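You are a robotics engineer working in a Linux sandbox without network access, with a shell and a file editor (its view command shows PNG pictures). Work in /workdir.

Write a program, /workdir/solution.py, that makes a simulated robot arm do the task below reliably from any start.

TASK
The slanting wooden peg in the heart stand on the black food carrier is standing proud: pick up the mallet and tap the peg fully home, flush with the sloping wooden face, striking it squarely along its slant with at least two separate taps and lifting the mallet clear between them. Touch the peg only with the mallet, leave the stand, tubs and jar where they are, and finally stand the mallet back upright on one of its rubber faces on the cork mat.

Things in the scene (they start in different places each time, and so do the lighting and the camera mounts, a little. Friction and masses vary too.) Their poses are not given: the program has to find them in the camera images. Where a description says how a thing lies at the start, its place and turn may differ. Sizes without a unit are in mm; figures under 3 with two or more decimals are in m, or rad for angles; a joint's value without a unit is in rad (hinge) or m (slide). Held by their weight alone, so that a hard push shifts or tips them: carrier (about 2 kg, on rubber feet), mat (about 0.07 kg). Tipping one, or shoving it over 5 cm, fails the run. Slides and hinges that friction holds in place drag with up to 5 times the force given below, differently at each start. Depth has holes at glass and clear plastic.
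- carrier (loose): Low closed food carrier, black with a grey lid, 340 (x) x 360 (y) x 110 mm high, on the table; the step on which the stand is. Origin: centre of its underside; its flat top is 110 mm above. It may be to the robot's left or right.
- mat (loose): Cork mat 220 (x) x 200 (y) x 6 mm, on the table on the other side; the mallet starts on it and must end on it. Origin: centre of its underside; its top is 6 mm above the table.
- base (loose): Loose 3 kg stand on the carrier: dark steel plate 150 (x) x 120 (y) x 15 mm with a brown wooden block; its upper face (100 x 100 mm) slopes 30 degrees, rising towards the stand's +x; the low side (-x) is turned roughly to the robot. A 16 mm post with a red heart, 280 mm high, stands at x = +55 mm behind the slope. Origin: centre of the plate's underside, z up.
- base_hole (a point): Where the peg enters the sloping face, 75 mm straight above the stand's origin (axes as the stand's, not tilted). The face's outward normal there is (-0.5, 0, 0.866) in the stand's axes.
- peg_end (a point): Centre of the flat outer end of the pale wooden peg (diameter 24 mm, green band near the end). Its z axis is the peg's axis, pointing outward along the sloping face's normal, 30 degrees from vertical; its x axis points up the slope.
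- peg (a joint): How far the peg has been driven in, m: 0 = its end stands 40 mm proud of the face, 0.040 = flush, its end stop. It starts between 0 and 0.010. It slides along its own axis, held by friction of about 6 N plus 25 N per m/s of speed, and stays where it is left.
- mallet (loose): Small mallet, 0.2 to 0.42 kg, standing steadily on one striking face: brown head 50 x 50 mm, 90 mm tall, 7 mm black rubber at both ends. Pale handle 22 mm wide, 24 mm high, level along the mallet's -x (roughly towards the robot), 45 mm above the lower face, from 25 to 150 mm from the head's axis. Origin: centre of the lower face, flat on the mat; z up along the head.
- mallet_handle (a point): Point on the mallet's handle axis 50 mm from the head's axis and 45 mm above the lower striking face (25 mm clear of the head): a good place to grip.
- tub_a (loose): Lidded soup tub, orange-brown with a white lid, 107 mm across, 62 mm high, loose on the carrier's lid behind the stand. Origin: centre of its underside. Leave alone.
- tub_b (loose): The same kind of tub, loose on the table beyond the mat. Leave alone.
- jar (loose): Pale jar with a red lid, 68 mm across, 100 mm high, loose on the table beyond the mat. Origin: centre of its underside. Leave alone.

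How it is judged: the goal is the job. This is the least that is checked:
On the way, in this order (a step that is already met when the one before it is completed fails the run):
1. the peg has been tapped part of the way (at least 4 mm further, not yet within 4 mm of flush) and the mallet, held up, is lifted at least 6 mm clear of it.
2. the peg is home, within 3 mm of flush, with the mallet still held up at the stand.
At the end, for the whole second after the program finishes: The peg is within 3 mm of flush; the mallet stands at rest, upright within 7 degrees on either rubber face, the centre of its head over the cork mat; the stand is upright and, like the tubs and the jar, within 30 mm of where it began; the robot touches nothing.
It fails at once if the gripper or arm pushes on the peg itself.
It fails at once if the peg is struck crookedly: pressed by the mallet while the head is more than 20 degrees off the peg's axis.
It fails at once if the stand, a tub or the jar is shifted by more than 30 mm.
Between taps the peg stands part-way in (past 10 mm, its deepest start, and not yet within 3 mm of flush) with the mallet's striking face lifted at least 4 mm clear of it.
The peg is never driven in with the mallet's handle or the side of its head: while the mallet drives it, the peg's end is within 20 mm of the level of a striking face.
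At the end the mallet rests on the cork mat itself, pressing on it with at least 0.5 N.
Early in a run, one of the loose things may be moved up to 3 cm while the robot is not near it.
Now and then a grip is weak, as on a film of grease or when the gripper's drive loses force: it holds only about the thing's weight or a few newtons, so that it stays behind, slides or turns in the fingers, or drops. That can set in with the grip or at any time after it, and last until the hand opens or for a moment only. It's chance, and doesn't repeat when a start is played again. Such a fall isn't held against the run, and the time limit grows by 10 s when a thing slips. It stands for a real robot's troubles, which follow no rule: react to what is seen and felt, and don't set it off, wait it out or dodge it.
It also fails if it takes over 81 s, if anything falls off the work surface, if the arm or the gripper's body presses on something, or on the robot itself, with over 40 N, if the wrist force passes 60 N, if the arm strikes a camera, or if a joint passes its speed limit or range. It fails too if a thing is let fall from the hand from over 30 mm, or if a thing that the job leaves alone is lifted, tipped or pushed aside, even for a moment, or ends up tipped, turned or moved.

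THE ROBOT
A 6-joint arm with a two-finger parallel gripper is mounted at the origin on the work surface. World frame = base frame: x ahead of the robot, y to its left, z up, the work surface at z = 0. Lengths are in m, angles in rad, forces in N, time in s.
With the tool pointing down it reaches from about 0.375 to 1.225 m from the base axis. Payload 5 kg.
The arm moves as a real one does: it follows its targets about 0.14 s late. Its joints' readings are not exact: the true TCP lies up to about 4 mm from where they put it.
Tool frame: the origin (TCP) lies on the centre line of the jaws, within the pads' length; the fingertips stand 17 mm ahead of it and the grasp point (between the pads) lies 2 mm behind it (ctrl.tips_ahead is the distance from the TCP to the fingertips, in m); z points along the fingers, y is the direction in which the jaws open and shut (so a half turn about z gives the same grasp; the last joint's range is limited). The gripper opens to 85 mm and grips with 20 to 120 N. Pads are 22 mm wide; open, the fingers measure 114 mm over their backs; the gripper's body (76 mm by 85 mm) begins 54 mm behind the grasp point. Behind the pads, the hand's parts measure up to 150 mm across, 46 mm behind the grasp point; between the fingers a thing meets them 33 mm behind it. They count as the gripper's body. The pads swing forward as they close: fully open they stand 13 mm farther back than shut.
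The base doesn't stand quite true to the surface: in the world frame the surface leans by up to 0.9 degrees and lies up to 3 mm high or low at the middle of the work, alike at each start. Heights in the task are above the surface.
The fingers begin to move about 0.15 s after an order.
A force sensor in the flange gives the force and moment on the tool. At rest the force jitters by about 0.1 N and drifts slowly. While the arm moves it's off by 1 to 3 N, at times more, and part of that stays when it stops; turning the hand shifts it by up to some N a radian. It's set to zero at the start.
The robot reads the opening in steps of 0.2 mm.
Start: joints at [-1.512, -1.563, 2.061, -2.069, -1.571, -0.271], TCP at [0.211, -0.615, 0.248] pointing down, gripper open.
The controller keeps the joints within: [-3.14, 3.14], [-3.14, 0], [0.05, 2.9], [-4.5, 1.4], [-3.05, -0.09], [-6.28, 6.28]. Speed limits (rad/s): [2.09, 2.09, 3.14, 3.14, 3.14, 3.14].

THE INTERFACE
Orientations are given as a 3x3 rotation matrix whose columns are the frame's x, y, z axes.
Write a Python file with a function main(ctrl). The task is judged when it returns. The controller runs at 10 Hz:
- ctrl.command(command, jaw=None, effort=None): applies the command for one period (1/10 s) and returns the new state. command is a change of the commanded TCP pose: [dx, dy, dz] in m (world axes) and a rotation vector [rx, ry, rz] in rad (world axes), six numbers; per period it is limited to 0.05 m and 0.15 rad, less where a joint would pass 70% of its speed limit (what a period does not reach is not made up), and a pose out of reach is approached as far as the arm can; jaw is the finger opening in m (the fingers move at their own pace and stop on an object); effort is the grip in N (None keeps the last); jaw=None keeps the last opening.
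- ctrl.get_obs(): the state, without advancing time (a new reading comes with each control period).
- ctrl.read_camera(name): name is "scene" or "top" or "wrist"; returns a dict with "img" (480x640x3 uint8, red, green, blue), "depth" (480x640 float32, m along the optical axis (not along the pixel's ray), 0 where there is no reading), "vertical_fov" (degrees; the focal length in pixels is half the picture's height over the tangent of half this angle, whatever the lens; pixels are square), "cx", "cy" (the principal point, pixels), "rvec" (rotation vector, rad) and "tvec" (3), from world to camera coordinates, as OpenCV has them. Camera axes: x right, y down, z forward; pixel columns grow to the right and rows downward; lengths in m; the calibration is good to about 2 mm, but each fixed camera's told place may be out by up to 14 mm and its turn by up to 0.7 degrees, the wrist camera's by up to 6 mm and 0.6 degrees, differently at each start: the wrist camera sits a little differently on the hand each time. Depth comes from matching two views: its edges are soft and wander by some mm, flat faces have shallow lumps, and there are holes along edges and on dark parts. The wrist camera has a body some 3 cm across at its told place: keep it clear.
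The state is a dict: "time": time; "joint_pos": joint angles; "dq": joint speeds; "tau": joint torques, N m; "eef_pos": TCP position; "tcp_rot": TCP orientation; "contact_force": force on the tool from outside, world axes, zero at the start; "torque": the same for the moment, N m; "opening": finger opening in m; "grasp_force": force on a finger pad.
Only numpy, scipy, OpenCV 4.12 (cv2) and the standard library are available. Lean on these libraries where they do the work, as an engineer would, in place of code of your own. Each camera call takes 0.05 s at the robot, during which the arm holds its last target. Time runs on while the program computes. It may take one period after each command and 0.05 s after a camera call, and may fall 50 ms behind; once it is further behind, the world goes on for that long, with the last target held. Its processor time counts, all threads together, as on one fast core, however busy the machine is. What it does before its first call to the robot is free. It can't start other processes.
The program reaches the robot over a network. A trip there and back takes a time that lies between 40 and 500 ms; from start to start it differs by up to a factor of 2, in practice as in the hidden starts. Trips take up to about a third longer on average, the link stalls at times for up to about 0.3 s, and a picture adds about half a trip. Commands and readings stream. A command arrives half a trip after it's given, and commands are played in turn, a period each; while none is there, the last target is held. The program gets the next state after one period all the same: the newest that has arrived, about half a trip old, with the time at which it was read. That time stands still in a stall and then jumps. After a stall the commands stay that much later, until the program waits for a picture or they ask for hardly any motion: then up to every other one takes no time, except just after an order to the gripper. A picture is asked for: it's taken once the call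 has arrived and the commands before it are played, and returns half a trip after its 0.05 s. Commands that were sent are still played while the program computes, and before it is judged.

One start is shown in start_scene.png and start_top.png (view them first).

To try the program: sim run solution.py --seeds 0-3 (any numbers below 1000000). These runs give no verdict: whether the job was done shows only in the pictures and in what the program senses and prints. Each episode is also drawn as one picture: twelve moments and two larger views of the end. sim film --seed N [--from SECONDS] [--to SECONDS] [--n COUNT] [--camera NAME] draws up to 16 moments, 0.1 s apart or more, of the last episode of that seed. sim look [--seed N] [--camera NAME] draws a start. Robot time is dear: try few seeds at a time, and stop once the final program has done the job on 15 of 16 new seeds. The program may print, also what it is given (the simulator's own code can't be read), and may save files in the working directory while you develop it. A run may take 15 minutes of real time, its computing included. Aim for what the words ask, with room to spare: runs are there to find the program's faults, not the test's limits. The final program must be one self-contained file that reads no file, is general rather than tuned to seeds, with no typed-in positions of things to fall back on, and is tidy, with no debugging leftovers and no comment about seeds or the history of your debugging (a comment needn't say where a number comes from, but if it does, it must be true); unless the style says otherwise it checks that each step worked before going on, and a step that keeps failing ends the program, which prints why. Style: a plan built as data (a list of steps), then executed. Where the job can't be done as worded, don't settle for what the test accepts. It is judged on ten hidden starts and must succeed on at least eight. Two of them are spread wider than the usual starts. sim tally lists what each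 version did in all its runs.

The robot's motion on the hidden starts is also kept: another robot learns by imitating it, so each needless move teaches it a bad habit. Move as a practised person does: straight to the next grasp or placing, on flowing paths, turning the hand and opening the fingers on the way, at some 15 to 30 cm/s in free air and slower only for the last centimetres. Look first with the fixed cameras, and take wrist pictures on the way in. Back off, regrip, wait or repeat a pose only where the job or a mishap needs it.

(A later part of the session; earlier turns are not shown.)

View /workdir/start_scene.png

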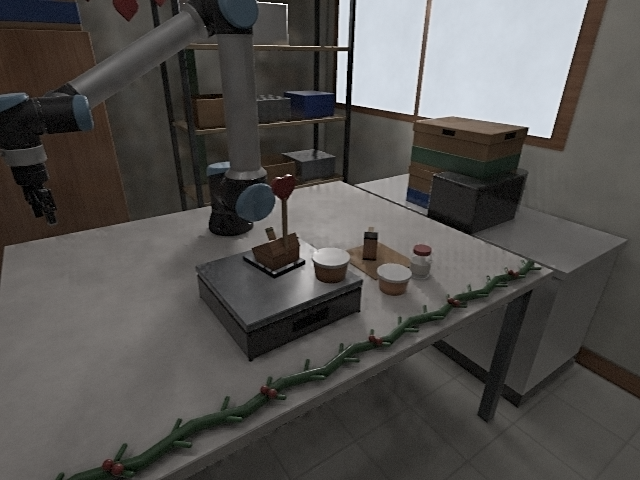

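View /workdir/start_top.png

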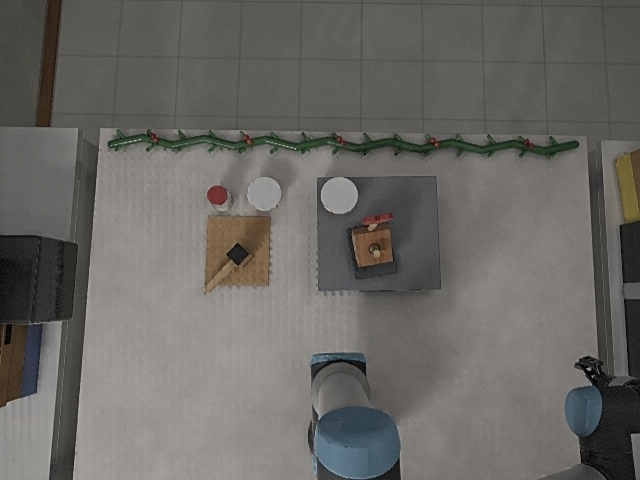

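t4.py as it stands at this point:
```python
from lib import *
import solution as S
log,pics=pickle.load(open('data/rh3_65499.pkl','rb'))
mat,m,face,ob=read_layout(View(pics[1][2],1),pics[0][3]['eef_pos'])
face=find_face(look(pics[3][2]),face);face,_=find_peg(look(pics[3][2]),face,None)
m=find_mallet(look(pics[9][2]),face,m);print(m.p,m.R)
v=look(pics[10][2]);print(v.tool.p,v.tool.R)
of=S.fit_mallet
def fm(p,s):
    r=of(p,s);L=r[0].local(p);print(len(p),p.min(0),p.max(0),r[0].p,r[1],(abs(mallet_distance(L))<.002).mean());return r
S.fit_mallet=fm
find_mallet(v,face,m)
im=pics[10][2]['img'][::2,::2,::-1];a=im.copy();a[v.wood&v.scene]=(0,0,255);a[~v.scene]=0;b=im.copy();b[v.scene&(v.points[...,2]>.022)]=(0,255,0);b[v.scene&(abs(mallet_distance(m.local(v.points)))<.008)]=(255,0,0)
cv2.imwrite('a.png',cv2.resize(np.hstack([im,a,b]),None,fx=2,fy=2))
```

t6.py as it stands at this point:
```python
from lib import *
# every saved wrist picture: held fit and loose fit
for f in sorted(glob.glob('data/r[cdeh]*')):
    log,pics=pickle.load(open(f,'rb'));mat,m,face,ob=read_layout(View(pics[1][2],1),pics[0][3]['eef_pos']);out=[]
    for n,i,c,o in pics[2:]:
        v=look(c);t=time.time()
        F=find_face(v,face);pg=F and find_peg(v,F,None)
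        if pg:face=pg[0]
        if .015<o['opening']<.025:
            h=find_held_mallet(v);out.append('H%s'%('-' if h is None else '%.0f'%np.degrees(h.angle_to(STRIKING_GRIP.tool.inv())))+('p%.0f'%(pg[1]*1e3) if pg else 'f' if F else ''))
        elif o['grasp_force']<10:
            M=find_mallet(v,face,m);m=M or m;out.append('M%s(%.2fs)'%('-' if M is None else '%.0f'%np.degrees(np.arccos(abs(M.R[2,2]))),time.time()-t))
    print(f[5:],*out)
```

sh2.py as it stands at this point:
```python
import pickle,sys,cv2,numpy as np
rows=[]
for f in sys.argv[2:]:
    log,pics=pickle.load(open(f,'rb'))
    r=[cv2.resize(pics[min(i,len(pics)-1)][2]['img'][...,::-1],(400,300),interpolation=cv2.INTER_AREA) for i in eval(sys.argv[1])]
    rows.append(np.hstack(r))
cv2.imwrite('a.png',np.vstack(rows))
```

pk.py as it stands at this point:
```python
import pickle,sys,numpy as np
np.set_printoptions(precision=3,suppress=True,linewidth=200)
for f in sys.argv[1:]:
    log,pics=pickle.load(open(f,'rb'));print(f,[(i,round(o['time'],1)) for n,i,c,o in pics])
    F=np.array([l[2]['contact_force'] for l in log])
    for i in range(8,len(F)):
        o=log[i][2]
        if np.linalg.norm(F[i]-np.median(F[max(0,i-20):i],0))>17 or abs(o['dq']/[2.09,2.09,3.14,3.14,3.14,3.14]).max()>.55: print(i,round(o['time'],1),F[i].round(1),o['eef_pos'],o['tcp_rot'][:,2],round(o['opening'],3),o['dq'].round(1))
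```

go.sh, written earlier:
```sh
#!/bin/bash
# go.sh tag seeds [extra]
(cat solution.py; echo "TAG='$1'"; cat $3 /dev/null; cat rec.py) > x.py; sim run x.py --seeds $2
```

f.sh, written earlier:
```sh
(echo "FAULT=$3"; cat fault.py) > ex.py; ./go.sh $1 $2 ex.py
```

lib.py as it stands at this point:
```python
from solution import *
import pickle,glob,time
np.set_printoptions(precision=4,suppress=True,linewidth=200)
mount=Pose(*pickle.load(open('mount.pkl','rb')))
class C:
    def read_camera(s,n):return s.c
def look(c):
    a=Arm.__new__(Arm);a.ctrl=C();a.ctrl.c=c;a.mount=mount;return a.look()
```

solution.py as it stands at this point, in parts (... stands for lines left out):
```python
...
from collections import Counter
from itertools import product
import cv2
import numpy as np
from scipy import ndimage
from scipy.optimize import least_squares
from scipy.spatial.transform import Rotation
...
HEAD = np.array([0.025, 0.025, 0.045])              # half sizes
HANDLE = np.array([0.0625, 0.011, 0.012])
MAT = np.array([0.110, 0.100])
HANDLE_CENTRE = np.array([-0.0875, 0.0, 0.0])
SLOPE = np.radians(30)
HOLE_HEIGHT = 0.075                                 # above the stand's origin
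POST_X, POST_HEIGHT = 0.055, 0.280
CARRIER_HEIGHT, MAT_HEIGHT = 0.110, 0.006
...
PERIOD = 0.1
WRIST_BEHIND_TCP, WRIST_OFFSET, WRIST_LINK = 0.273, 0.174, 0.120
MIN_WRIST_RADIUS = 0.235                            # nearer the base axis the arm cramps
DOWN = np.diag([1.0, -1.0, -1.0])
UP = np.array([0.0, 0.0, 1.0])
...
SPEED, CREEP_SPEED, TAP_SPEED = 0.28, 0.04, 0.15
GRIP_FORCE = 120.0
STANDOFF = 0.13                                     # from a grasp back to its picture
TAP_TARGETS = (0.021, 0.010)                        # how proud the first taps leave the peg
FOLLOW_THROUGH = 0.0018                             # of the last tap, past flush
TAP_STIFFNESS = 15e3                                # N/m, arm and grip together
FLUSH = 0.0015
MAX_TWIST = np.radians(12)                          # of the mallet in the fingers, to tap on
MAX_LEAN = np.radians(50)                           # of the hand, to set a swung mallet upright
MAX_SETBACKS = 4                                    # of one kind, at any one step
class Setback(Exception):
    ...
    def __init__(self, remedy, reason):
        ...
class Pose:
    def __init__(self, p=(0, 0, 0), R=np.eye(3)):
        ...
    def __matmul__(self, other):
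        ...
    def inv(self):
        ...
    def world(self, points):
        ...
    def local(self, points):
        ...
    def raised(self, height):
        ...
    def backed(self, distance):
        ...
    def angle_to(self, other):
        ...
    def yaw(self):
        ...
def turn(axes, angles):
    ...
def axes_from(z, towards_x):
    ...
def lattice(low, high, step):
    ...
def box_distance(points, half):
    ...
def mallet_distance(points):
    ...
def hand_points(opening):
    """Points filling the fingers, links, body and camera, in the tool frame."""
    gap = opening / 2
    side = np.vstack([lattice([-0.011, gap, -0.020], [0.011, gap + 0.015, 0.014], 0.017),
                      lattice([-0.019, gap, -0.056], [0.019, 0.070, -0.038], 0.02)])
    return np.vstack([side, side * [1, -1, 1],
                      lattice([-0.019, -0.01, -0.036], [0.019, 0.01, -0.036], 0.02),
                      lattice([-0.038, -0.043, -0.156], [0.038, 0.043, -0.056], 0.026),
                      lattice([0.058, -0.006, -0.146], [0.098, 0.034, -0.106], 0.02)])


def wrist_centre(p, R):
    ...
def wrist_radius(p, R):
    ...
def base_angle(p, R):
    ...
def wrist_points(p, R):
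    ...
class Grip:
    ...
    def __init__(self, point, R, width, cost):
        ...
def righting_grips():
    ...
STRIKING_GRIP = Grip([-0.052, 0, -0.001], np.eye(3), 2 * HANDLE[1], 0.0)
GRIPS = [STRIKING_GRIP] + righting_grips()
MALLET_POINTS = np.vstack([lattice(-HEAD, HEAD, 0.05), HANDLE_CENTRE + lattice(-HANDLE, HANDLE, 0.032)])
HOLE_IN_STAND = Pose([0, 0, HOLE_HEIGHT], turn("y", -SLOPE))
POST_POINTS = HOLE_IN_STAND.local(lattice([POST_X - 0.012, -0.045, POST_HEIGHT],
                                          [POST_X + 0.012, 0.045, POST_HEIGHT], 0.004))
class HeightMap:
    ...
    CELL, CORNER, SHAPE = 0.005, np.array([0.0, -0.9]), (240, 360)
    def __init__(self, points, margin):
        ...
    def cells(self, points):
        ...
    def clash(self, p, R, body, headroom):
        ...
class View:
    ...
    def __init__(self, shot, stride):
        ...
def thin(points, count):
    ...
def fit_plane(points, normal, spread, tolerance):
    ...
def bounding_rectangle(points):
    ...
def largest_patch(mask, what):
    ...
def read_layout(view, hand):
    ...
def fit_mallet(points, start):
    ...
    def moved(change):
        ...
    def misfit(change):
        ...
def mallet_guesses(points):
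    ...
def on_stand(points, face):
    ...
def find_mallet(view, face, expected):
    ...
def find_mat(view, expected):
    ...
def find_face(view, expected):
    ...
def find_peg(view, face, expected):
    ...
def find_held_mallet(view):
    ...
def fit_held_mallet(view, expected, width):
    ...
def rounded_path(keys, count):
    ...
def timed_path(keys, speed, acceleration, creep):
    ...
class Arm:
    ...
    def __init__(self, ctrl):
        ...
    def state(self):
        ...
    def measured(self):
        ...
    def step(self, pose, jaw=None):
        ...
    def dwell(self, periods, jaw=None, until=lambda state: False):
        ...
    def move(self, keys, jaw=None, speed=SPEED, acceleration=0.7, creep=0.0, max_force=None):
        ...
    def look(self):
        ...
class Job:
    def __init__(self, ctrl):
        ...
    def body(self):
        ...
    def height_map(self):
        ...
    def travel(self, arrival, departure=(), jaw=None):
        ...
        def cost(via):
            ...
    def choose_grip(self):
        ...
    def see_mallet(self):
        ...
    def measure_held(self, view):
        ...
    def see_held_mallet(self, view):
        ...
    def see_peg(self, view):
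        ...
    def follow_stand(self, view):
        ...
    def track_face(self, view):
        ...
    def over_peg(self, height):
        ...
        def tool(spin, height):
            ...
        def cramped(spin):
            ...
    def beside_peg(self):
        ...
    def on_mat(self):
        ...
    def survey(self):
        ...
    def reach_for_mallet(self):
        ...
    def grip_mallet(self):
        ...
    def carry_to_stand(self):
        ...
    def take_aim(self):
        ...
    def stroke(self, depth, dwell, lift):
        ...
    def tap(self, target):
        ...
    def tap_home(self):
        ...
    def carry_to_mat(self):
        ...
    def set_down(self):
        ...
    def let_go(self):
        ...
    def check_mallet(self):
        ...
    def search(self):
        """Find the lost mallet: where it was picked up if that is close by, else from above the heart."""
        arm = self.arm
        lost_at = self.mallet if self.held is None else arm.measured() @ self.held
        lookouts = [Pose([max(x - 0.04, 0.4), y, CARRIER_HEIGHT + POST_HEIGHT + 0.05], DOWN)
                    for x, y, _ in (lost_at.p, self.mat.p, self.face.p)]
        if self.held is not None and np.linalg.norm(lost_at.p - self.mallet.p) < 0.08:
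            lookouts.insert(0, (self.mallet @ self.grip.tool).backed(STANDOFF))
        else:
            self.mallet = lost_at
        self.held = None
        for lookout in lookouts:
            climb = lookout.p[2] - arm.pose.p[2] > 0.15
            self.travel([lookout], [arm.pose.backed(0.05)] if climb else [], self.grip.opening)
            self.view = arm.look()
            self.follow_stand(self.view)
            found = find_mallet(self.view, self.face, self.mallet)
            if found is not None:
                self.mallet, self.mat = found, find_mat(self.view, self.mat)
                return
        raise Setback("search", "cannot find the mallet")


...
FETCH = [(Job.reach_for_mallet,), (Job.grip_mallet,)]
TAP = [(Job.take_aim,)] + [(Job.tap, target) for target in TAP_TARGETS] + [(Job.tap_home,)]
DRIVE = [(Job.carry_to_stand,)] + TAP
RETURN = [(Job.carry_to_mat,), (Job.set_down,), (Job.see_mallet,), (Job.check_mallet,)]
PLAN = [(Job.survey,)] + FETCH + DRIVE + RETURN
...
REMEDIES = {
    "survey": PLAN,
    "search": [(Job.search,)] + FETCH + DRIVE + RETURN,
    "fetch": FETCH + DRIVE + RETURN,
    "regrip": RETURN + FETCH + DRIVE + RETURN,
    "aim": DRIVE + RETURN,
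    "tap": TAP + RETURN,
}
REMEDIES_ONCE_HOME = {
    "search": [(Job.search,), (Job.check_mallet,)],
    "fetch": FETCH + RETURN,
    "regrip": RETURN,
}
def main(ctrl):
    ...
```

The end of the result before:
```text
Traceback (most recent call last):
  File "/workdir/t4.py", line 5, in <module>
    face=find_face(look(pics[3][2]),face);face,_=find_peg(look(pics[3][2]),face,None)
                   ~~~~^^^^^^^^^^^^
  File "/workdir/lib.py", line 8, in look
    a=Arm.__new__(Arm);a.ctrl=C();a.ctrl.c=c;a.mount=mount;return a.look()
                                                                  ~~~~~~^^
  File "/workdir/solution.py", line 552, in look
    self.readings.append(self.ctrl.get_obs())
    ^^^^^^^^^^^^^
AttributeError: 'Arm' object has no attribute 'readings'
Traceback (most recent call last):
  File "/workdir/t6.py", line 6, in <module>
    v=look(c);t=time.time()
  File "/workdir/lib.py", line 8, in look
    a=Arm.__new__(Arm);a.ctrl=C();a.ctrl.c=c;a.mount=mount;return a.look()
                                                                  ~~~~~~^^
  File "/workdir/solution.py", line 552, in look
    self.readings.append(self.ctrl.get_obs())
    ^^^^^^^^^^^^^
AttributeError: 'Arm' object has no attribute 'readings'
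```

```bash
cd /workdir; sed -i 's/a.mount=mount;/a.mount=mount;a.readings=[];/; s/^class C:/class C:\n    def get_obs(s):pass/' lib.py; python3 t4.py | tail -3; python3 t6.py; wc -l solution.py
```

```text
 [ 0.2    -0.958  -0.2056]
 [-0.6838  0.0138 -0.7296]]
619 [ 0.5323 -0.273   0.022 ] [ 0.6249 -0.0992  0.0507] [ 0.57   -0.137   0.0246] 0.9919224555735057 0.9919224555735057
rc_21410.pkl M0(0.02s) H0p36 H0f H0f H0f H0f H0 M0(0.02s)
rc_42552.pkl M0(0.02s) H0p35 H0f H0f H0f H0f H0 M0(0.02s)
rc_50712.pkl M0(0.02s) H4p40 H4 H4f H4f H4f H4 M0(0.03s)
rc_56549.pkl M1(0.02s) H0p38 H0f H0f H0f H0f H1 M1(0.03s)
rd1_10568.pkl M1(0.02s) M89(0.09s) M90(0.02s) M1(0.08s) H1p36 H1f H1f H1f H1f H1 M1(0.02s)
rd2_65020.pkl M1(0.02s) M86(0.11s) M85(0.02s) M0(0.06s) H1p39 H1f H1f H1f H1f H1 M1(0.02s)
rd3_25017.pkl M1(0.02s) M90(0.11s) M90(0.02s) M1(0.08s) H1p33 H1f H1f H1f H1f H1 M0(0.02s)
re1_62717.pkl M1(0.02s) H0p39 H0f H0f H0f H0f H0 M1(0.04s)
re2_46102.pkl M1(0.03s) H0p38 M-(0.36s) M90(0.25s) M90(0.67s) M1(0.08s) H0p38 H0f H0f H0f H0f H0 M1(0.02s)
re3_64418.pkl M1(0.04s) H0p39 H0f H0f H0f H0f H0 M1(0.03s)
re4_32158.pkl M1(0.03s) H0p40 H0f H0f H6f M89(0.84s) M89(0.03s) M0(0.10s) H1f H1f H1f H1 M0(0.04s)
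rh2_61876.pkl M1(0.03s) H0p34 H0f H8f H8p29 H8f H7f H7 M0(0.13s) M1(0.03s) M0(0.03s) H0p23 H0f H0f H0f H0 M0(0.02s)
rh3_65499.pkl M1(0.03s) H0p31 H0f H0f H0f H0f H- M90(0.08s) M90(0.02s) M90(0.03s) M90(0.02s) M90(0.13s) M89(0.02s) M90(0.04s) M89(0.02s)
rh4_55029.pkl M1(0.03s) H-p34 M1(0.03s) M1(0.02s) M1(0.02s) M1(0.04s) H0p35 H0f H0f H0f H0f H0 M1(0.02s)
893 solution.py
```

```bash
cd /workdir; grep -c '^$' solution.py; grep -n '^def \|^class \|    def ' solution.py | awk '{print $2,$3}' | sort | uniq -d
sh f.sh i1 15 "('carry_to_stand',9,.0225,3)"; sh f.sh i2 19 "('carry_to_mat',3,.0225,2)"; sh f.sh i3 20 "('tap_home',5,.03,8)"; sh f.sh i4 21 "('carry_to_stand',0,.0226,4)"
```

```text
149
def __init__(self,
seed 15: ran (19.47 s, 0.28 s of it while the program computed)
  peaks (forces smoothed over 0.04 s; joint_speed as a share of its limit): {'wrist_N': 19.8, 'joint_speed': 0.38}
  printed:
    fault over at 5.5333
    tapped with 12 N to about 21 mm proud
    tapped with 13 N to about 10 mm proud
    tapped with 21 N; the peg is seen 1.1 mm proud
    the mallet leans 0.3 degrees, 3 mm from the mat's middle
    Done after 18.0 s: the peg is home and the mallet stands on the mat.
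    data/ri1_57803.pkl
seed 15 drawn, picture: /workdir/pics/film_27_15.png
1 run
seed 19: ran (41.51 s, 1.7 s of it while the program computed)
  peaks (forces smoothed over 0.04 s; joint_speed as a share of its limit): {'wrist_N': 15.88, 'joint_speed': 0.45}
  printed:
    tapped with 12 N to about 22 mm proud
    tapped with 13 N to about 11 mm proud
    tapped with 18 N; the peg is seen 0.1 mm proud
    fault over at 14.7833
    15.2 s, carry_to_mat: the mallet slipped out of the fingers
    21.1 s, search: cannot find the mallet
    27.5 s, check_mallet: the mallet leans 89.7 degrees, 221 mm from the mat's middle
    27.5 s, reach_for_mallet: there is no room to grip the mallet
    29.8 s, check_mallet: the mallet leans 89.3 degrees, 226 mm from the mat's middle
    the mallet leans 1.3 degrees, 3 mm from the mat's middle
    Done after 40.1 s: the peg is home and the mallet stands on the mat.
    data/ri2_43758.pkl
seed 19 drawn, picture: /workdir/pics/film_28_19.png
1 run
seed 20: ran (25.1 s, 0.6 s of it while the program computed)
  peaks (forces smoothed over 0.04 s; joint_speed as a share of its limit): {'wrist_N': 19.65, 'joint_speed': 0.44}
  printed:
    tapped with 13 N to about 21 mm proud
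    tapped with 12 N to about 11 mm proud
    fault over at 13.3417
    tapped with 23 N; the peg is seen 0.5 mm proud
    13.9 s, carry_to_mat: the mallet slipped out of the fingers
    15.1 s, check_mallet: the mallet leans 29.7 degrees, 520 mm from the mat's middle
    the mallet leans 0.1 degrees, 1 mm from the mat's middle
    Done after 23.8 s: the peg is home and the mallet stands on the mat.
    data/ri3_14068.pkl
seed 20 drawn, picture: /workdir/pics/film_29_20.png
1 run
seed 21: ran (29.78 s, 0.53 s of it while the program computed)
  peaks (forces smoothed over 0.04 s; joint_speed as a share of its limit): {'wrist_N': 16.67, 'joint_speed': 0.42}
  printed:
    5.4 s, carry_to_stand: the mallet must be stood up before it can be gripped to strike
    the mallet leans 1.2 degrees, 4 mm from the mat's middle
    fault over at 11.425
    11.8 s, carry_to_stand: the mallet slipped out of the fingers
    tapped with 7 N to about 21 mm proud
    tapped with 9 N to about 10 mm proud
    tapped with 21 N; the peg is seen 0.9 mm proud
    the mallet leans 0.9 degrees, 1 mm from the mat's middle
    Done after 28.4 s: the peg is home and the mallet stands on the mat.
    data/ri4_51777.pkl
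seed 21 drawn, picture: /workdir/pics/film_30_21.png
1 run
```

```bash
cd /workdir; python3 sh2.py "[2,3,4,5,6]" data/ri4*; cp a.png b.png;  python3 sh2.py "[8,9,10,11,12]" data/ri[23]*; cp a.png c.png; python3 sh2.py "[13,14,15,16,17]" data/ri2*; python3 -c "
import cv2,numpy as np;cv2.imwrite('a.png',np.vstack([cv2.imread('b.png'),cv2.imread('c.png'),cv2.imread('a.png')]))"; python3 pk.py data/ri*
```

View /workdir/a.png

```text
data/ri1_57803.pkl [(0, 0.2), (0, 0.4), (19, 2.7), (63, 7.4), (72, 8.5), (81, 9.7), (90, 10.8), (106, 12.7), (132, 15.6), (154, 18.0)]
96 11.5 [-12.7   4.2  14.9] [0.526 0.348 0.198] [ 0.398 -0.307 -0.865] 0.02 [-0.  0.  0. -0. -0. -0.]
97 11.6 [-11.3   2.7  14.6] [0.527 0.348 0.198] [ 0.399 -0.307 -0.864] 0.02 [ 0. -0. -0.  0. -0.  0.]
data/ri2_43758.pkl [(0, 0.2), (0, 0.4), (41, 4.9), (81, 9.1), (90, 10.3), (99, 11.4), (108, 12.5), (123, 14.3), (144, 16.6), (159, 18.6), (181, 21.1), (193, 22.9), (208, 24.9), (230, 27.5), (247, 29.8), (266, 32.0), (320, 37.6), (342, 40.1)]
data/ri3_14068.pkl [(0, 0.2), (0, 0.4), (36, 4.3), (76, 8.6), (84, 9.6), (94, 10.8), (104, 12.0), (119, 13.8), (130, 15.1), (141, 16.5), (184, 21.3), (206, 23.8)]
110 12.7 [-16.1   0.2  12.7] [ 0.567 -0.24   0.2  ] [ 0.477 -0.157 -0.865] 0.02 [ 0.  0. -0. -0.  0.  0.]
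data/ri4_51777.pkl [(0, 0.2), (0, 0.4), (28, 3.6), (56, 6.8), (78, 9.2), (117, 13.5), (131, 15.2), (164, 18.8), (173, 20.0), (182, 21.1), (192, 22.4), (208, 24.2), (222, 25.9), (244, 28.4)]
198 23.1 [-8.5  1.4 14. ] [0.514 0.11  0.197] [ 0.508  0.015 -0.861] 0.02 [ 0.   0.  -0.  -0.1 -0.   0. ]
```

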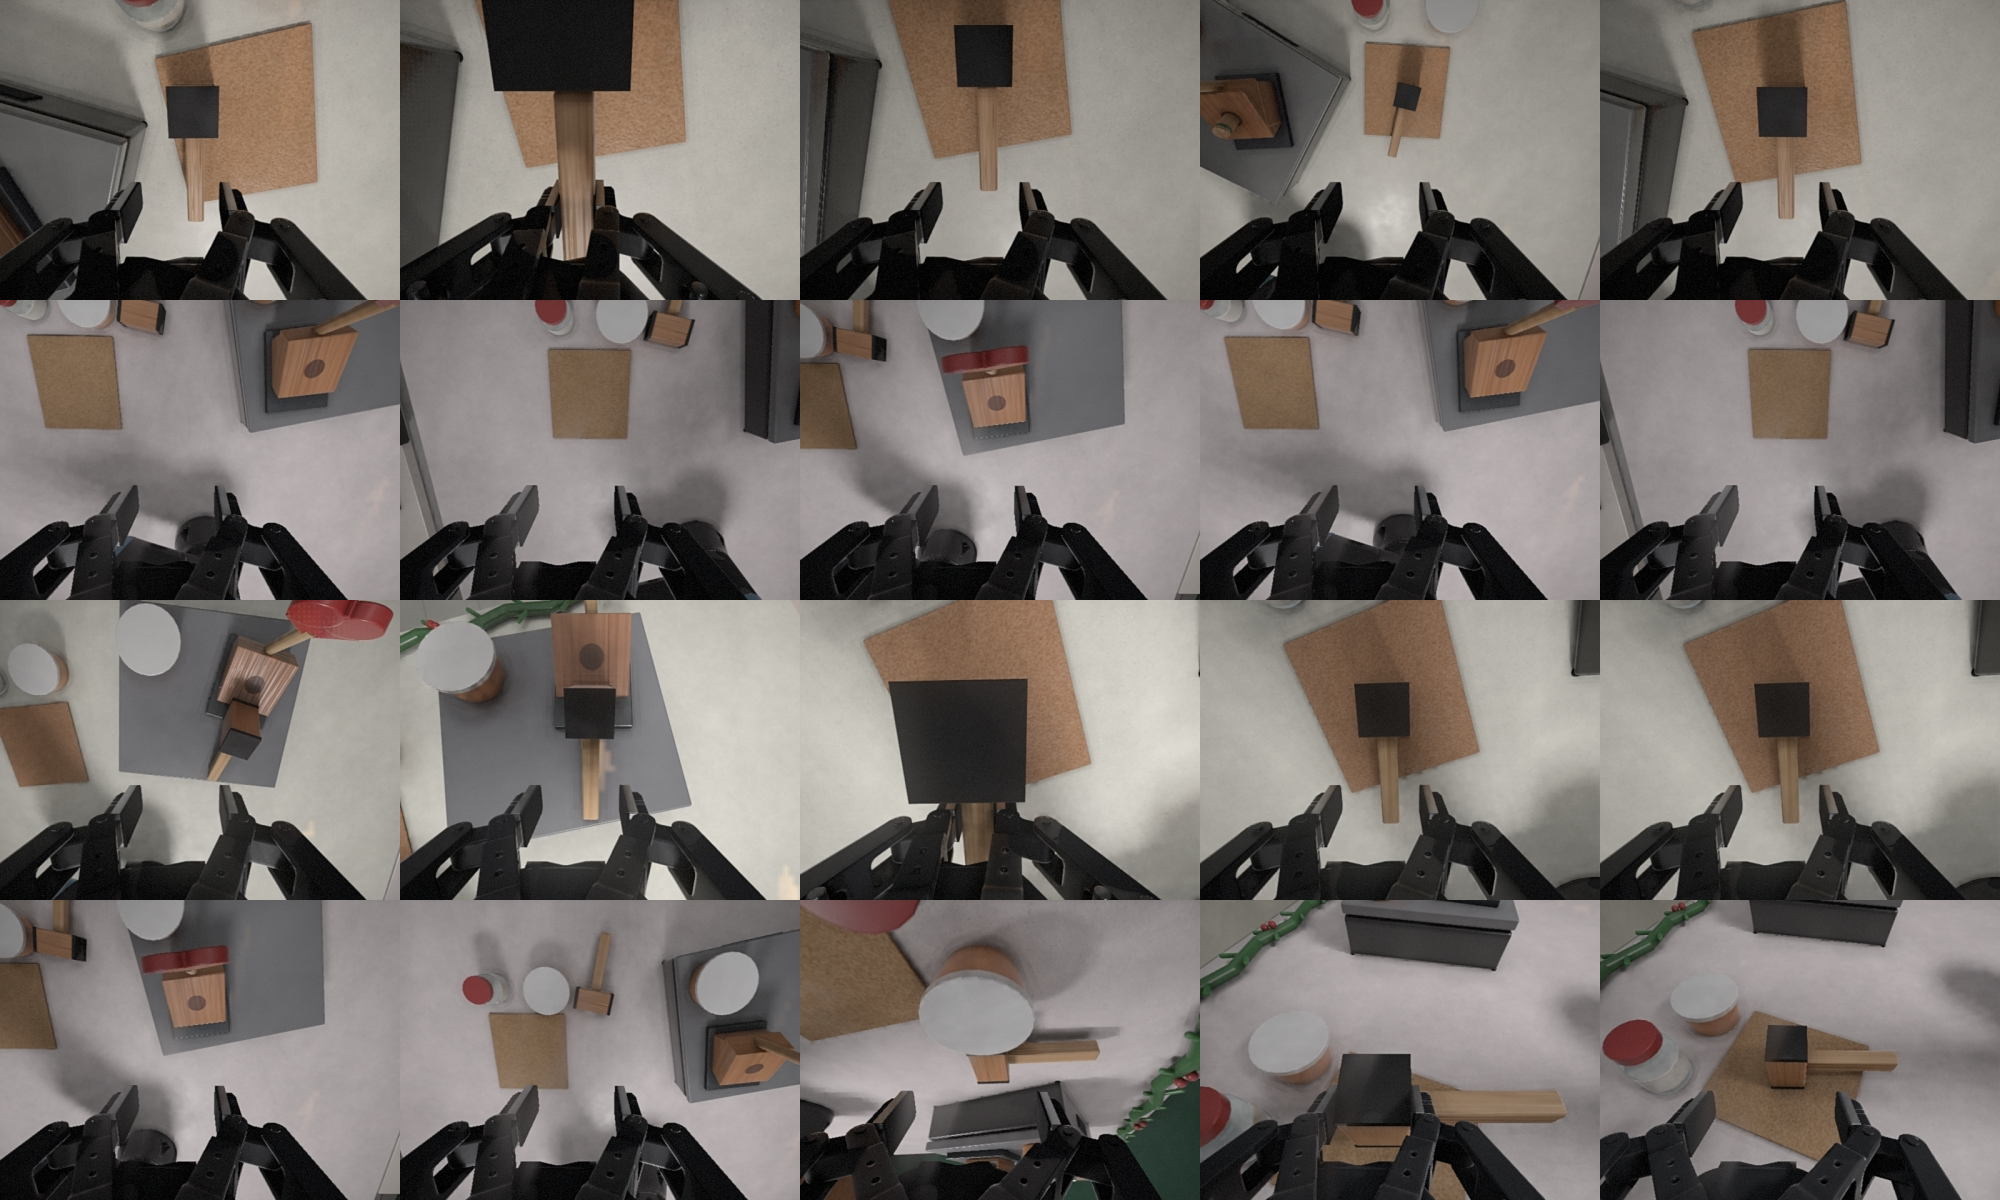

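```bash
cd /workdir; cat > t7.py <<'E'
from lib import *
for f in sorted(glob.glob('data/r[cdehi]*')):
    log,pics=pickle.load(open(f,'rb'));mat,m,face,ob=read_layout(View(pics[1][2],1),pics[0][3]['eef_pos'])
    v=look(pics[2][2]);M=find_mallet(v,face,m);P=v.points[v.scene];P=P[mallet_distance(M.local(P))>.008]
    H=HeightMap(np.vstack([P,face.world(POST_POINTS)]),.005);t=M@STRIKING_GRIP.tool
    B=t.world(STRIKING_GRIP.hand);d=H.heights[H.cells(B)]-B[:,2];W=wrist_points(t.p[None],t.R[None])[0];dw=H.heights[H.cells(W)]-W[:,2]
    L=t.local(P);L=L[(abs(L[:,0])<.03)&(L[:,2]<-.03)]
    post=face.world(POST_POINTS)
    print(f[5:],d.max().round(3),STRIKING_GRIP.hand[d.argmax()],dw.max().round(3),dw.argmax()//9,'side gap',abs(L[:,1]).min().round(3) if len(L) else '', 'wrist-heart',np.linalg.norm(W[:,None,:2]-post[::7,:2],axis=-1).min().round(3))
E
python3 t7.py
```

```text
rc_21410.pkl -0.023 [ 0.     -0.0275  0.014 ] -0.183 0 side gap  wrist-heart 0.319
rc_42552.pkl -0.022 [0.     0.0275 0.014 ] -0.186 0 side gap 0.199 wrist-heart 0.255
rc_50712.pkl -0.021 [0.011  0.0275 0.014 ] -0.191 0 side gap  wrist-heart 0.243
rc_56549.pkl -0.028 [ 0.011  -0.0275  0.014 ] -0.186 0 side gap  wrist-heart 0.186
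rd1_10568.pkl -0.021 [ 0.011  -0.0275  0.014 ] -0.192 0 side gap  wrist-heart 0.333
rd2_65020.pkl -0.021 [ 0.011  -0.0425  0.014 ] -0.188 0 side gap  wrist-heart 0.326
rd3_25017.pkl -0.026 [-0.011  -0.0275  0.014 ] -0.187 0 side gap  wrist-heart 0.457
re1_62717.pkl -0.025 [0.011  0.0425 0.014 ] -0.192 0 side gap  wrist-heart 0.381
re2_46102.pkl -0.021 [ 0.011  -0.0425  0.014 ] -0.185 0 side gap  wrist-heart 0.231
re3_64418.pkl -0.026 [ 0.     -0.0425  0.014 ] -0.192 0 side gap  wrist-heart 0.309
re4_32158.pkl -0.025 [ 0.011  -0.0275  0.014 ] -0.183 0 side gap  wrist-heart 0.239
rh2_61876.pkl -0.027 [ 0.011  -0.0425  0.014 ] -0.191 0 side gap  wrist-heart 0.394
rh3_65499.pkl -0.028 [0.011  0.0275 0.014 ] -0.192 0 side gap  wrist-heart 0.303
rh4_55029.pkl -0.027 [0.011  0.0425 0.014 ] -0.192 0 side gap  wrist-heart 0.277
ri1_57803.pkl -0.029 [0.     0.0425 0.014 ] -0.192 0 side gap  wrist-heart 0.421
ri2_43758.pkl -0.02 [0.     0.0275 0.014 ] -0.191 0 side gap  wrist-heart 0.258
ri3_14068.pkl -0.028 [0.     0.0275 0.014 ] -0.191 0 side gap  wrist-heart 0.432
ri4_51777.pkl 0.024 [ 0.019 -0.07  -0.038] -0.184 0 side gap 0.067 wrist-heart 0.141
```

```bash
cd /workdir; python3 - <<'E'
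s=open('solution.py').read()
def rep(a,b):
    global s
    assert s.count(a)==1,a
    s=s.replace(a,b)
rep('''                      lattice([-0.019, gap, -0.056], [0.019, 0.070, -0.038], 0.02)])''','''                      lattice([-0.019, gap, -0.056], [0.019, gap + 0.034, -0.038], 0.02),
                      lattice([-0.014, 0.070, -0.098], [0.014, 0.070, -0.076], 0.02)])''')
rep('''        lookouts = [Pose([max(x - 0.04, 0.4), y, CARRIER_HEIGHT + POST_HEIGHT + 0.05], DOWN)
                    for x, y, _ in (lost_at.p, self.mat.p, self.face.p)]
''','''        between = (self.mat.p + self.face.p) / 2
        spots = lost_at.p + [0.04, 0, 0], between + [0.22, 0, 0], self.mat.p, self.face.p - [0.15, 0, 0]
        lookouts = [Pose([max(x, 0.4), y, CARRIER_HEIGHT + POST_HEIGHT + 0.05], DOWN) for x, y, _ in spots]
''')
open('solution.py','w').write(s)
E
python3 -c "
from solution import *;print(len(GRIPS))"; python3 t7.py | tail -1
sh f.sh j1 22 "('carry_to_stand',9,.0225,3)"; sh f.sh j2 23 "('carry_to_stand',9,.02255,2)"; sh f.sh j3 24 "('carry_to_stand',9,.02245,5)"
```

```text
44
ri4_51777.pkl 0.023 [ 0.019  -0.0615 -0.038 ] -0.184 0 side gap 0.067 wrist-heart 0.141
seed 22: ran (36.49 s, 0.34 s of it while the program computed)
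  peaks (forces smoothed over 0.04 s; joint_speed as a share of its limit): {'wrist_N': 22.21, 'joint_speed': 0.48}
  printed:
    fault over at 7.55
    8.0 s, carry_to_stand: the mallet slipped out of the fingers
    13.3 s, carry_to_stand: the mallet must be stood up before it can be gripped to strike
    the mallet leans 1.0 degrees, 14 mm from the mat's middle
    tapped with 10 N to about 21 mm proud
    tapped with 10 N to about 10 mm proud
    tapped with 24 N; the peg is seen 0.1 mm proud
    the mallet leans 0.9 degrees, 2 mm from the mat's middle
    Done after 35.1 s: the peg is home and the mallet stands on the mat.
    data/rj1_64142.pkl
seed 22 drawn, picture: /workdir/pics/film_31_22.png
1 run
seed 23: ran (35.05 s, 0.78 s of it while the program computed)
  peaks (forces smoothed over 0.04 s; joint_speed as a share of its limit): {'wrist_N': 30.16, 'joint_speed': 0.56}
  printed:
    fault over at 6.35
    6.8 s, carry_to_stand: the mallet slipped out of the fingers
    12.3 s, carry_to_stand: the mallet must be stood up before it can be gripped to strike
    the mallet leans 1.0 degrees, 2 mm from the mat's middle
    tapped with 12 N to about 21 mm proud
    tapped with 12 N to about 10 mm proud
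    tapped with 23 N; the peg is seen 0.6 mm proud
    the mallet leans 0.9 degrees, 1 mm from the mat's middle
    Done after 33.6 s: the peg is home and the mallet stands on the mat.
    data/rj2_30376.pkl
seed 23 drawn, picture: /workdir/pics/film_32_23.png
1 run
seed 24: ran (35.62 s, 0.65 s of it while the program computed)
  peaks (forces smoothed over 0.04 s; joint_speed as a share of its limit): {'wrist_N': 18.93, 'joint_speed': 0.58}
  printed:
    fault over at 7.75
    8.2 s, carry_to_stand: the mallet slipped out of the fingers
    13.3 s, carry_to_stand: the mallet must be stood up before it can be gripped to strike
    the mallet leans 0.8 degrees, 2 mm from the mat's middle
    tapped with 14 N to about 21 mm proud
    tapped with 13 N to about 10 mm proud
    tapped with 23 N; the peg is seen 0.9 mm proud
    the mallet leans 0.8 degrees, 3 mm from the mat's middle
    Done after 34.2 s: the peg is home and the mallet stands on the mat.
    data/rj3_65721.pkl
seed 24 drawn, picture: /workdir/pics/film_33_24.png
1 run
```

```bash
cd /workdir; cat > tw.py <<'E'
_g=Job.grip_mallet;_n=[0]
def grip_mallet(self):
    _n[0]+=1
    if _n[0]>1: return _g(self)
    t=STRIKING_GRIP.tool;self.choose_grip();c=Job.choose_grip;Job.choose_grip=lambda s:None
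    STRIKING_GRIP.tool=Pose([-.068,0,0.002],turn('y',-.72)@DOWN)
    try:_g(self)
    finally: STRIKING_GRIP.tool=t;self.held=t.inv();Job.choose_grip=c
for _l in [PLAN,*REMEDIES.values()]:
    _l[:]=[(grip_mallet,) if x[0] is _g else x for x in _l]
E
./go.sh k1 25 tw.py; (cat tw.py; echo "MAX_LEAN=.6") > ex.py; ./go.sh k2 26 ex.py; python3 pk.py data/rk*
```

```text
seed 25: ran (25.72 s, 0.16 s of it while the program computed)
  peaks (forces smoothed over 0.04 s; joint_speed as a share of its limit): {'wrist_N': 19.09, 'joint_speed': 0.69}
  printed:
    8.0 s, grip_mallet: the fingers did not close firmly on the mallet
    tapped with 13 N to about 22 mm proud
    tapped with 15 N to about 11 mm proud
    tapped with 27 N; the peg is seen 0.8 mm proud
    the mallet leans 0.8 degrees, 2 mm from the mat's middle
    Done after 24.3 s: the peg is home and the mallet stands on the mat.
    data/rk1_52023.pkl
seed 25 drawn, picture: /workdir/pics/film_34_25.png
1 run
seed 26: ran (26.94 s, 0.2 s of it while the program computed)
  peaks (forces smoothed over 0.04 s; joint_speed as a share of its limit): {'wrist_N': 10.28, 'joint_speed': 0.7}
  printed:
    7.8 s, grip_mallet: the fingers did not close firmly on the mallet
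    15.5 s, tap: lost sight of the sloping face
    18.0 s, take_aim: lost sight of the sloping face
    20.5 s, take_aim: lost sight of the sloping face
    23.1 s, take_aim: lost sight of the sloping face
    25.6 s, take_aim: lost sight of the sloping face
    Stopped: take_aim keeps failing.
    data/rk2_51459.pkl
seed 26 drawn, picture: /workdir/pics/film_35_26.png
1 run
data/rk1_52023.pkl [(0, 0.2), (0, 0.5), (22, 3.1), (83, 9.5), (122, 13.7), (132, 15.0), (141, 16.2), (151, 17.5), (167, 19.4), (188, 21.8), (210, 24.3)]
34 4.4 [-0.4  0.7  2.1] [ 0.391 -0.15   0.168] [ 0.579 -0.263 -0.772] 0.055 [ 0.3  1.2  0.  -1.5 -0.1  0.3]
35 4.5 [-0.2  0.4  1.7] [ 0.402 -0.156  0.159] [ 0.584 -0.265 -0.767] 0.055 [ 0.4  1.4  0.  -1.6 -0.2  0.3]
36 4.6 [-0.3 -0.4  1.6] [ 0.413 -0.161  0.147] [ 0.585 -0.265 -0.767] 0.055 [ 0.3  1.4 -0.  -1.5 -0.2  0.3]
37 4.7 [-0.9 -0.5  1.5] [ 0.424 -0.166  0.134] [ 0.585 -0.265 -0.767] 0.055 [ 0.3  1.3 -0.1 -1.3 -0.2  0.3]
67 7.7 [ 1.2 -0.5 -0.2] [ 0.43  -0.169  0.128] [ 0.585 -0.264 -0.767] 0.055 [-0.3 -1.3  0.1  1.3  0.2 -0.2]
68 7.8 [0.3 0.2 1.4] [ 0.419 -0.164  0.141] [ 0.585 -0.264 -0.767] 0.055 [-0.3 -1.4  0.   1.5  0.2 -0.3]
69 7.9 [-0.2 -0.7  0.5] [ 0.408 -0.16   0.155] [ 0.585 -0.264 -0.767] 0.055 [-0.4 -1.4 -0.   1.6  0.2 -0.3]
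70 8.0 [0.3 0.2 1.3] [ 0.397 -0.155  0.168] [ 0.585 -0.264 -0.767] 0.055 [-0.4 -1.4 -0.1  1.6  0.2 -0.3]
157 18.2 [-21.   -3.1  16.6] [0.433 0.329 0.201] [ 0.529 -0.006 -0.849] 0.02 [-0.   0.1  0.  -0.1  0.  -0. ]
158 18.3 [-11.3  -1.5  17.3] [0.435 0.329 0.2  ] [ 0.531 -0.006 -0.848] 0.02 [-0.  0. -0. -0. -0. -0.]
data/rk2_51459.pkl [(0, 0.2), (0, 0.4), (23, 3.0), (83, 9.3), (120, 13.2), (129, 14.3), (138, 15.5), (149, 16.8), (159, 18.0), (170, 19.3), (180, 20.5), (191, 21.8), (201, 23.1), (212, 24.4), (222, 25.6)]
34 4.2 [1.2 0.9 0.3] [ 0.402 -0.134  0.161] [ 0.535 -0.337 -0.775] 0.055 [ 0.2  1.2  0.1 -1.6 -0.1  0.2]
35 4.3 [0.7 0.3 2.2] [ 0.413 -0.14   0.15 ] [ 0.544 -0.344 -0.766] 0.055 [ 0.2  1.4 -0.  -1.5 -0.1  0.2]
36 4.4 [ 1.3 -0.6  1.4] [ 0.425 -0.148  0.136] [ 0.546 -0.346 -0.763] 0.055 [ 0.2  1.5 -0.1 -1.4 -0.1  0.2]
37 4.5 [ 2.7 -0.3  1.5] [ 0.438 -0.155  0.12 ] [ 0.546 -0.346 -0.763] 0.055 [ 0.2  1.3 -0.1 -1.1 -0.1  0.1]
67 7.5 [ 1.4 -0.3 -0.6] [ 0.441 -0.157  0.116] [ 0.546 -0.346 -0.763] 0.055 [-0.2 -1.3  0.1  1.1  0.1 -0.1]
68 7.6 [ 1.8 -0.1 -0.2] [ 0.429 -0.15   0.133] [ 0.546 -0.346 -0.763] 0.055 [-0.2 -1.4  0.1  1.3  0.1 -0.1]
69 7.7 [1.5 0.8 0.2] [ 0.417 -0.142  0.148] [ 0.547 -0.346 -0.763] 0.055 [-0.2 -1.3  0.   1.3  0.1 -0.1]
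```

```bash
cd /workdir; python3 sh2.py "[4,5,6,7,8]" data/rk2*; cat > t8.py <<'E'
from lib import *
log,pics=pickle.load(open('data/rk2_51459.pkl','rb'));mat,m,face,ob=read_layout(View(pics[1][2],1),pics[0][3]['eef_pos'])
for n,i,c,o in pics[4:9]:
    v=look(c);F=find_face(v,face);pg=F and find_peg(v,F,None)
    if pg: face=pg[0];print('peg',face.p,face.R[:,2],pg[1])
    h=find_held_mallet(v);print(h.inv().p,np.degrees(h.angle_to(STRIKING_GRIP.tool.inv())),face.local((v.tool@h).p),(v.tool@h).yaw,face.yaw)
    L=face.local(v.points[v.scene]);k=(abs(L[:,:2]).max(1)<.045)&(abs(L[:,2])<.012);print(k.sum(),np.median(L[k,2]))
print([(round(o['opening'],4),round(o['grasp_force'])) for c,j,o in log[42:66]])
E
python3 t8.py
```

View /workdir/a.png

```text
peg [0.6216 0.2317 0.1867] [-0.5025  0.0114  0.8645] 0.03728855584116096
[-0.0532  0.0003 -0.0003] 0.31413420610840015 [-0.0098 -0.1245  0.1459] -0.08083357523268372 -0.022677661612442803
3501 3.7677456746592125e-05
[-0.0519 -0.0004  0.0031] 6.478291982522087 [-0.0025 -0.0024  0.099 ] -0.02316544283570661 -0.022677661612442803
553 -0.0007868684003892746
[-0.052  -0.0003  0.0032] 6.3717622229346755 [ 0.0013 -0.0001  0.0843] -0.022547701390863092 -0.022677661612442803
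40 -0.0021484666654435253
peg [0.6253 0.2306 0.1866] [-0.5014  0.0126  0.8651] 0.024876944587533895
[-0.0519 -0.0003  0.0031] 6.497476887393835 [-0.0025 -0.1176  0.1355] -0.023057184770134458 -0.02512990848952323
3151 7.000271743431024e-05
[-0.052  -0.0005  0.0032] 6.436094266513973 [-0.0003 -0.0022  0.0947] -0.024154445686497827 -0.02512990848952323
0 nan
[(0.055, 0), (0.0503, 0), (0.0355, 0), (0.0205, 0), (0.0055, 0), (0.0, 0), (0.0, 0), (0.0, 0), (0.0, 0), (0.0, 0), (0.0, 0), (0.0, 0), (0.0, 0), (0.0, 0), (0.0, 0), (0.0, 0), (0.0, 0), (0.0047, 0), (0.0195, 0), (0.0345, 0), (0.0495, 0), (0.055, 0), (0.055, 0), (0.055, 0)]
numpy/_core/fromnumeric.py:3860: RuntimeWarning: Mean of empty slice.
  return _methods._mean(a, axis=axis, dtype=dtype,
numpy/_core/_methods.py:144: RuntimeWarning: invalid value encountered in scalar divide
  ret = ret.dtype.type(ret / rcount)
```

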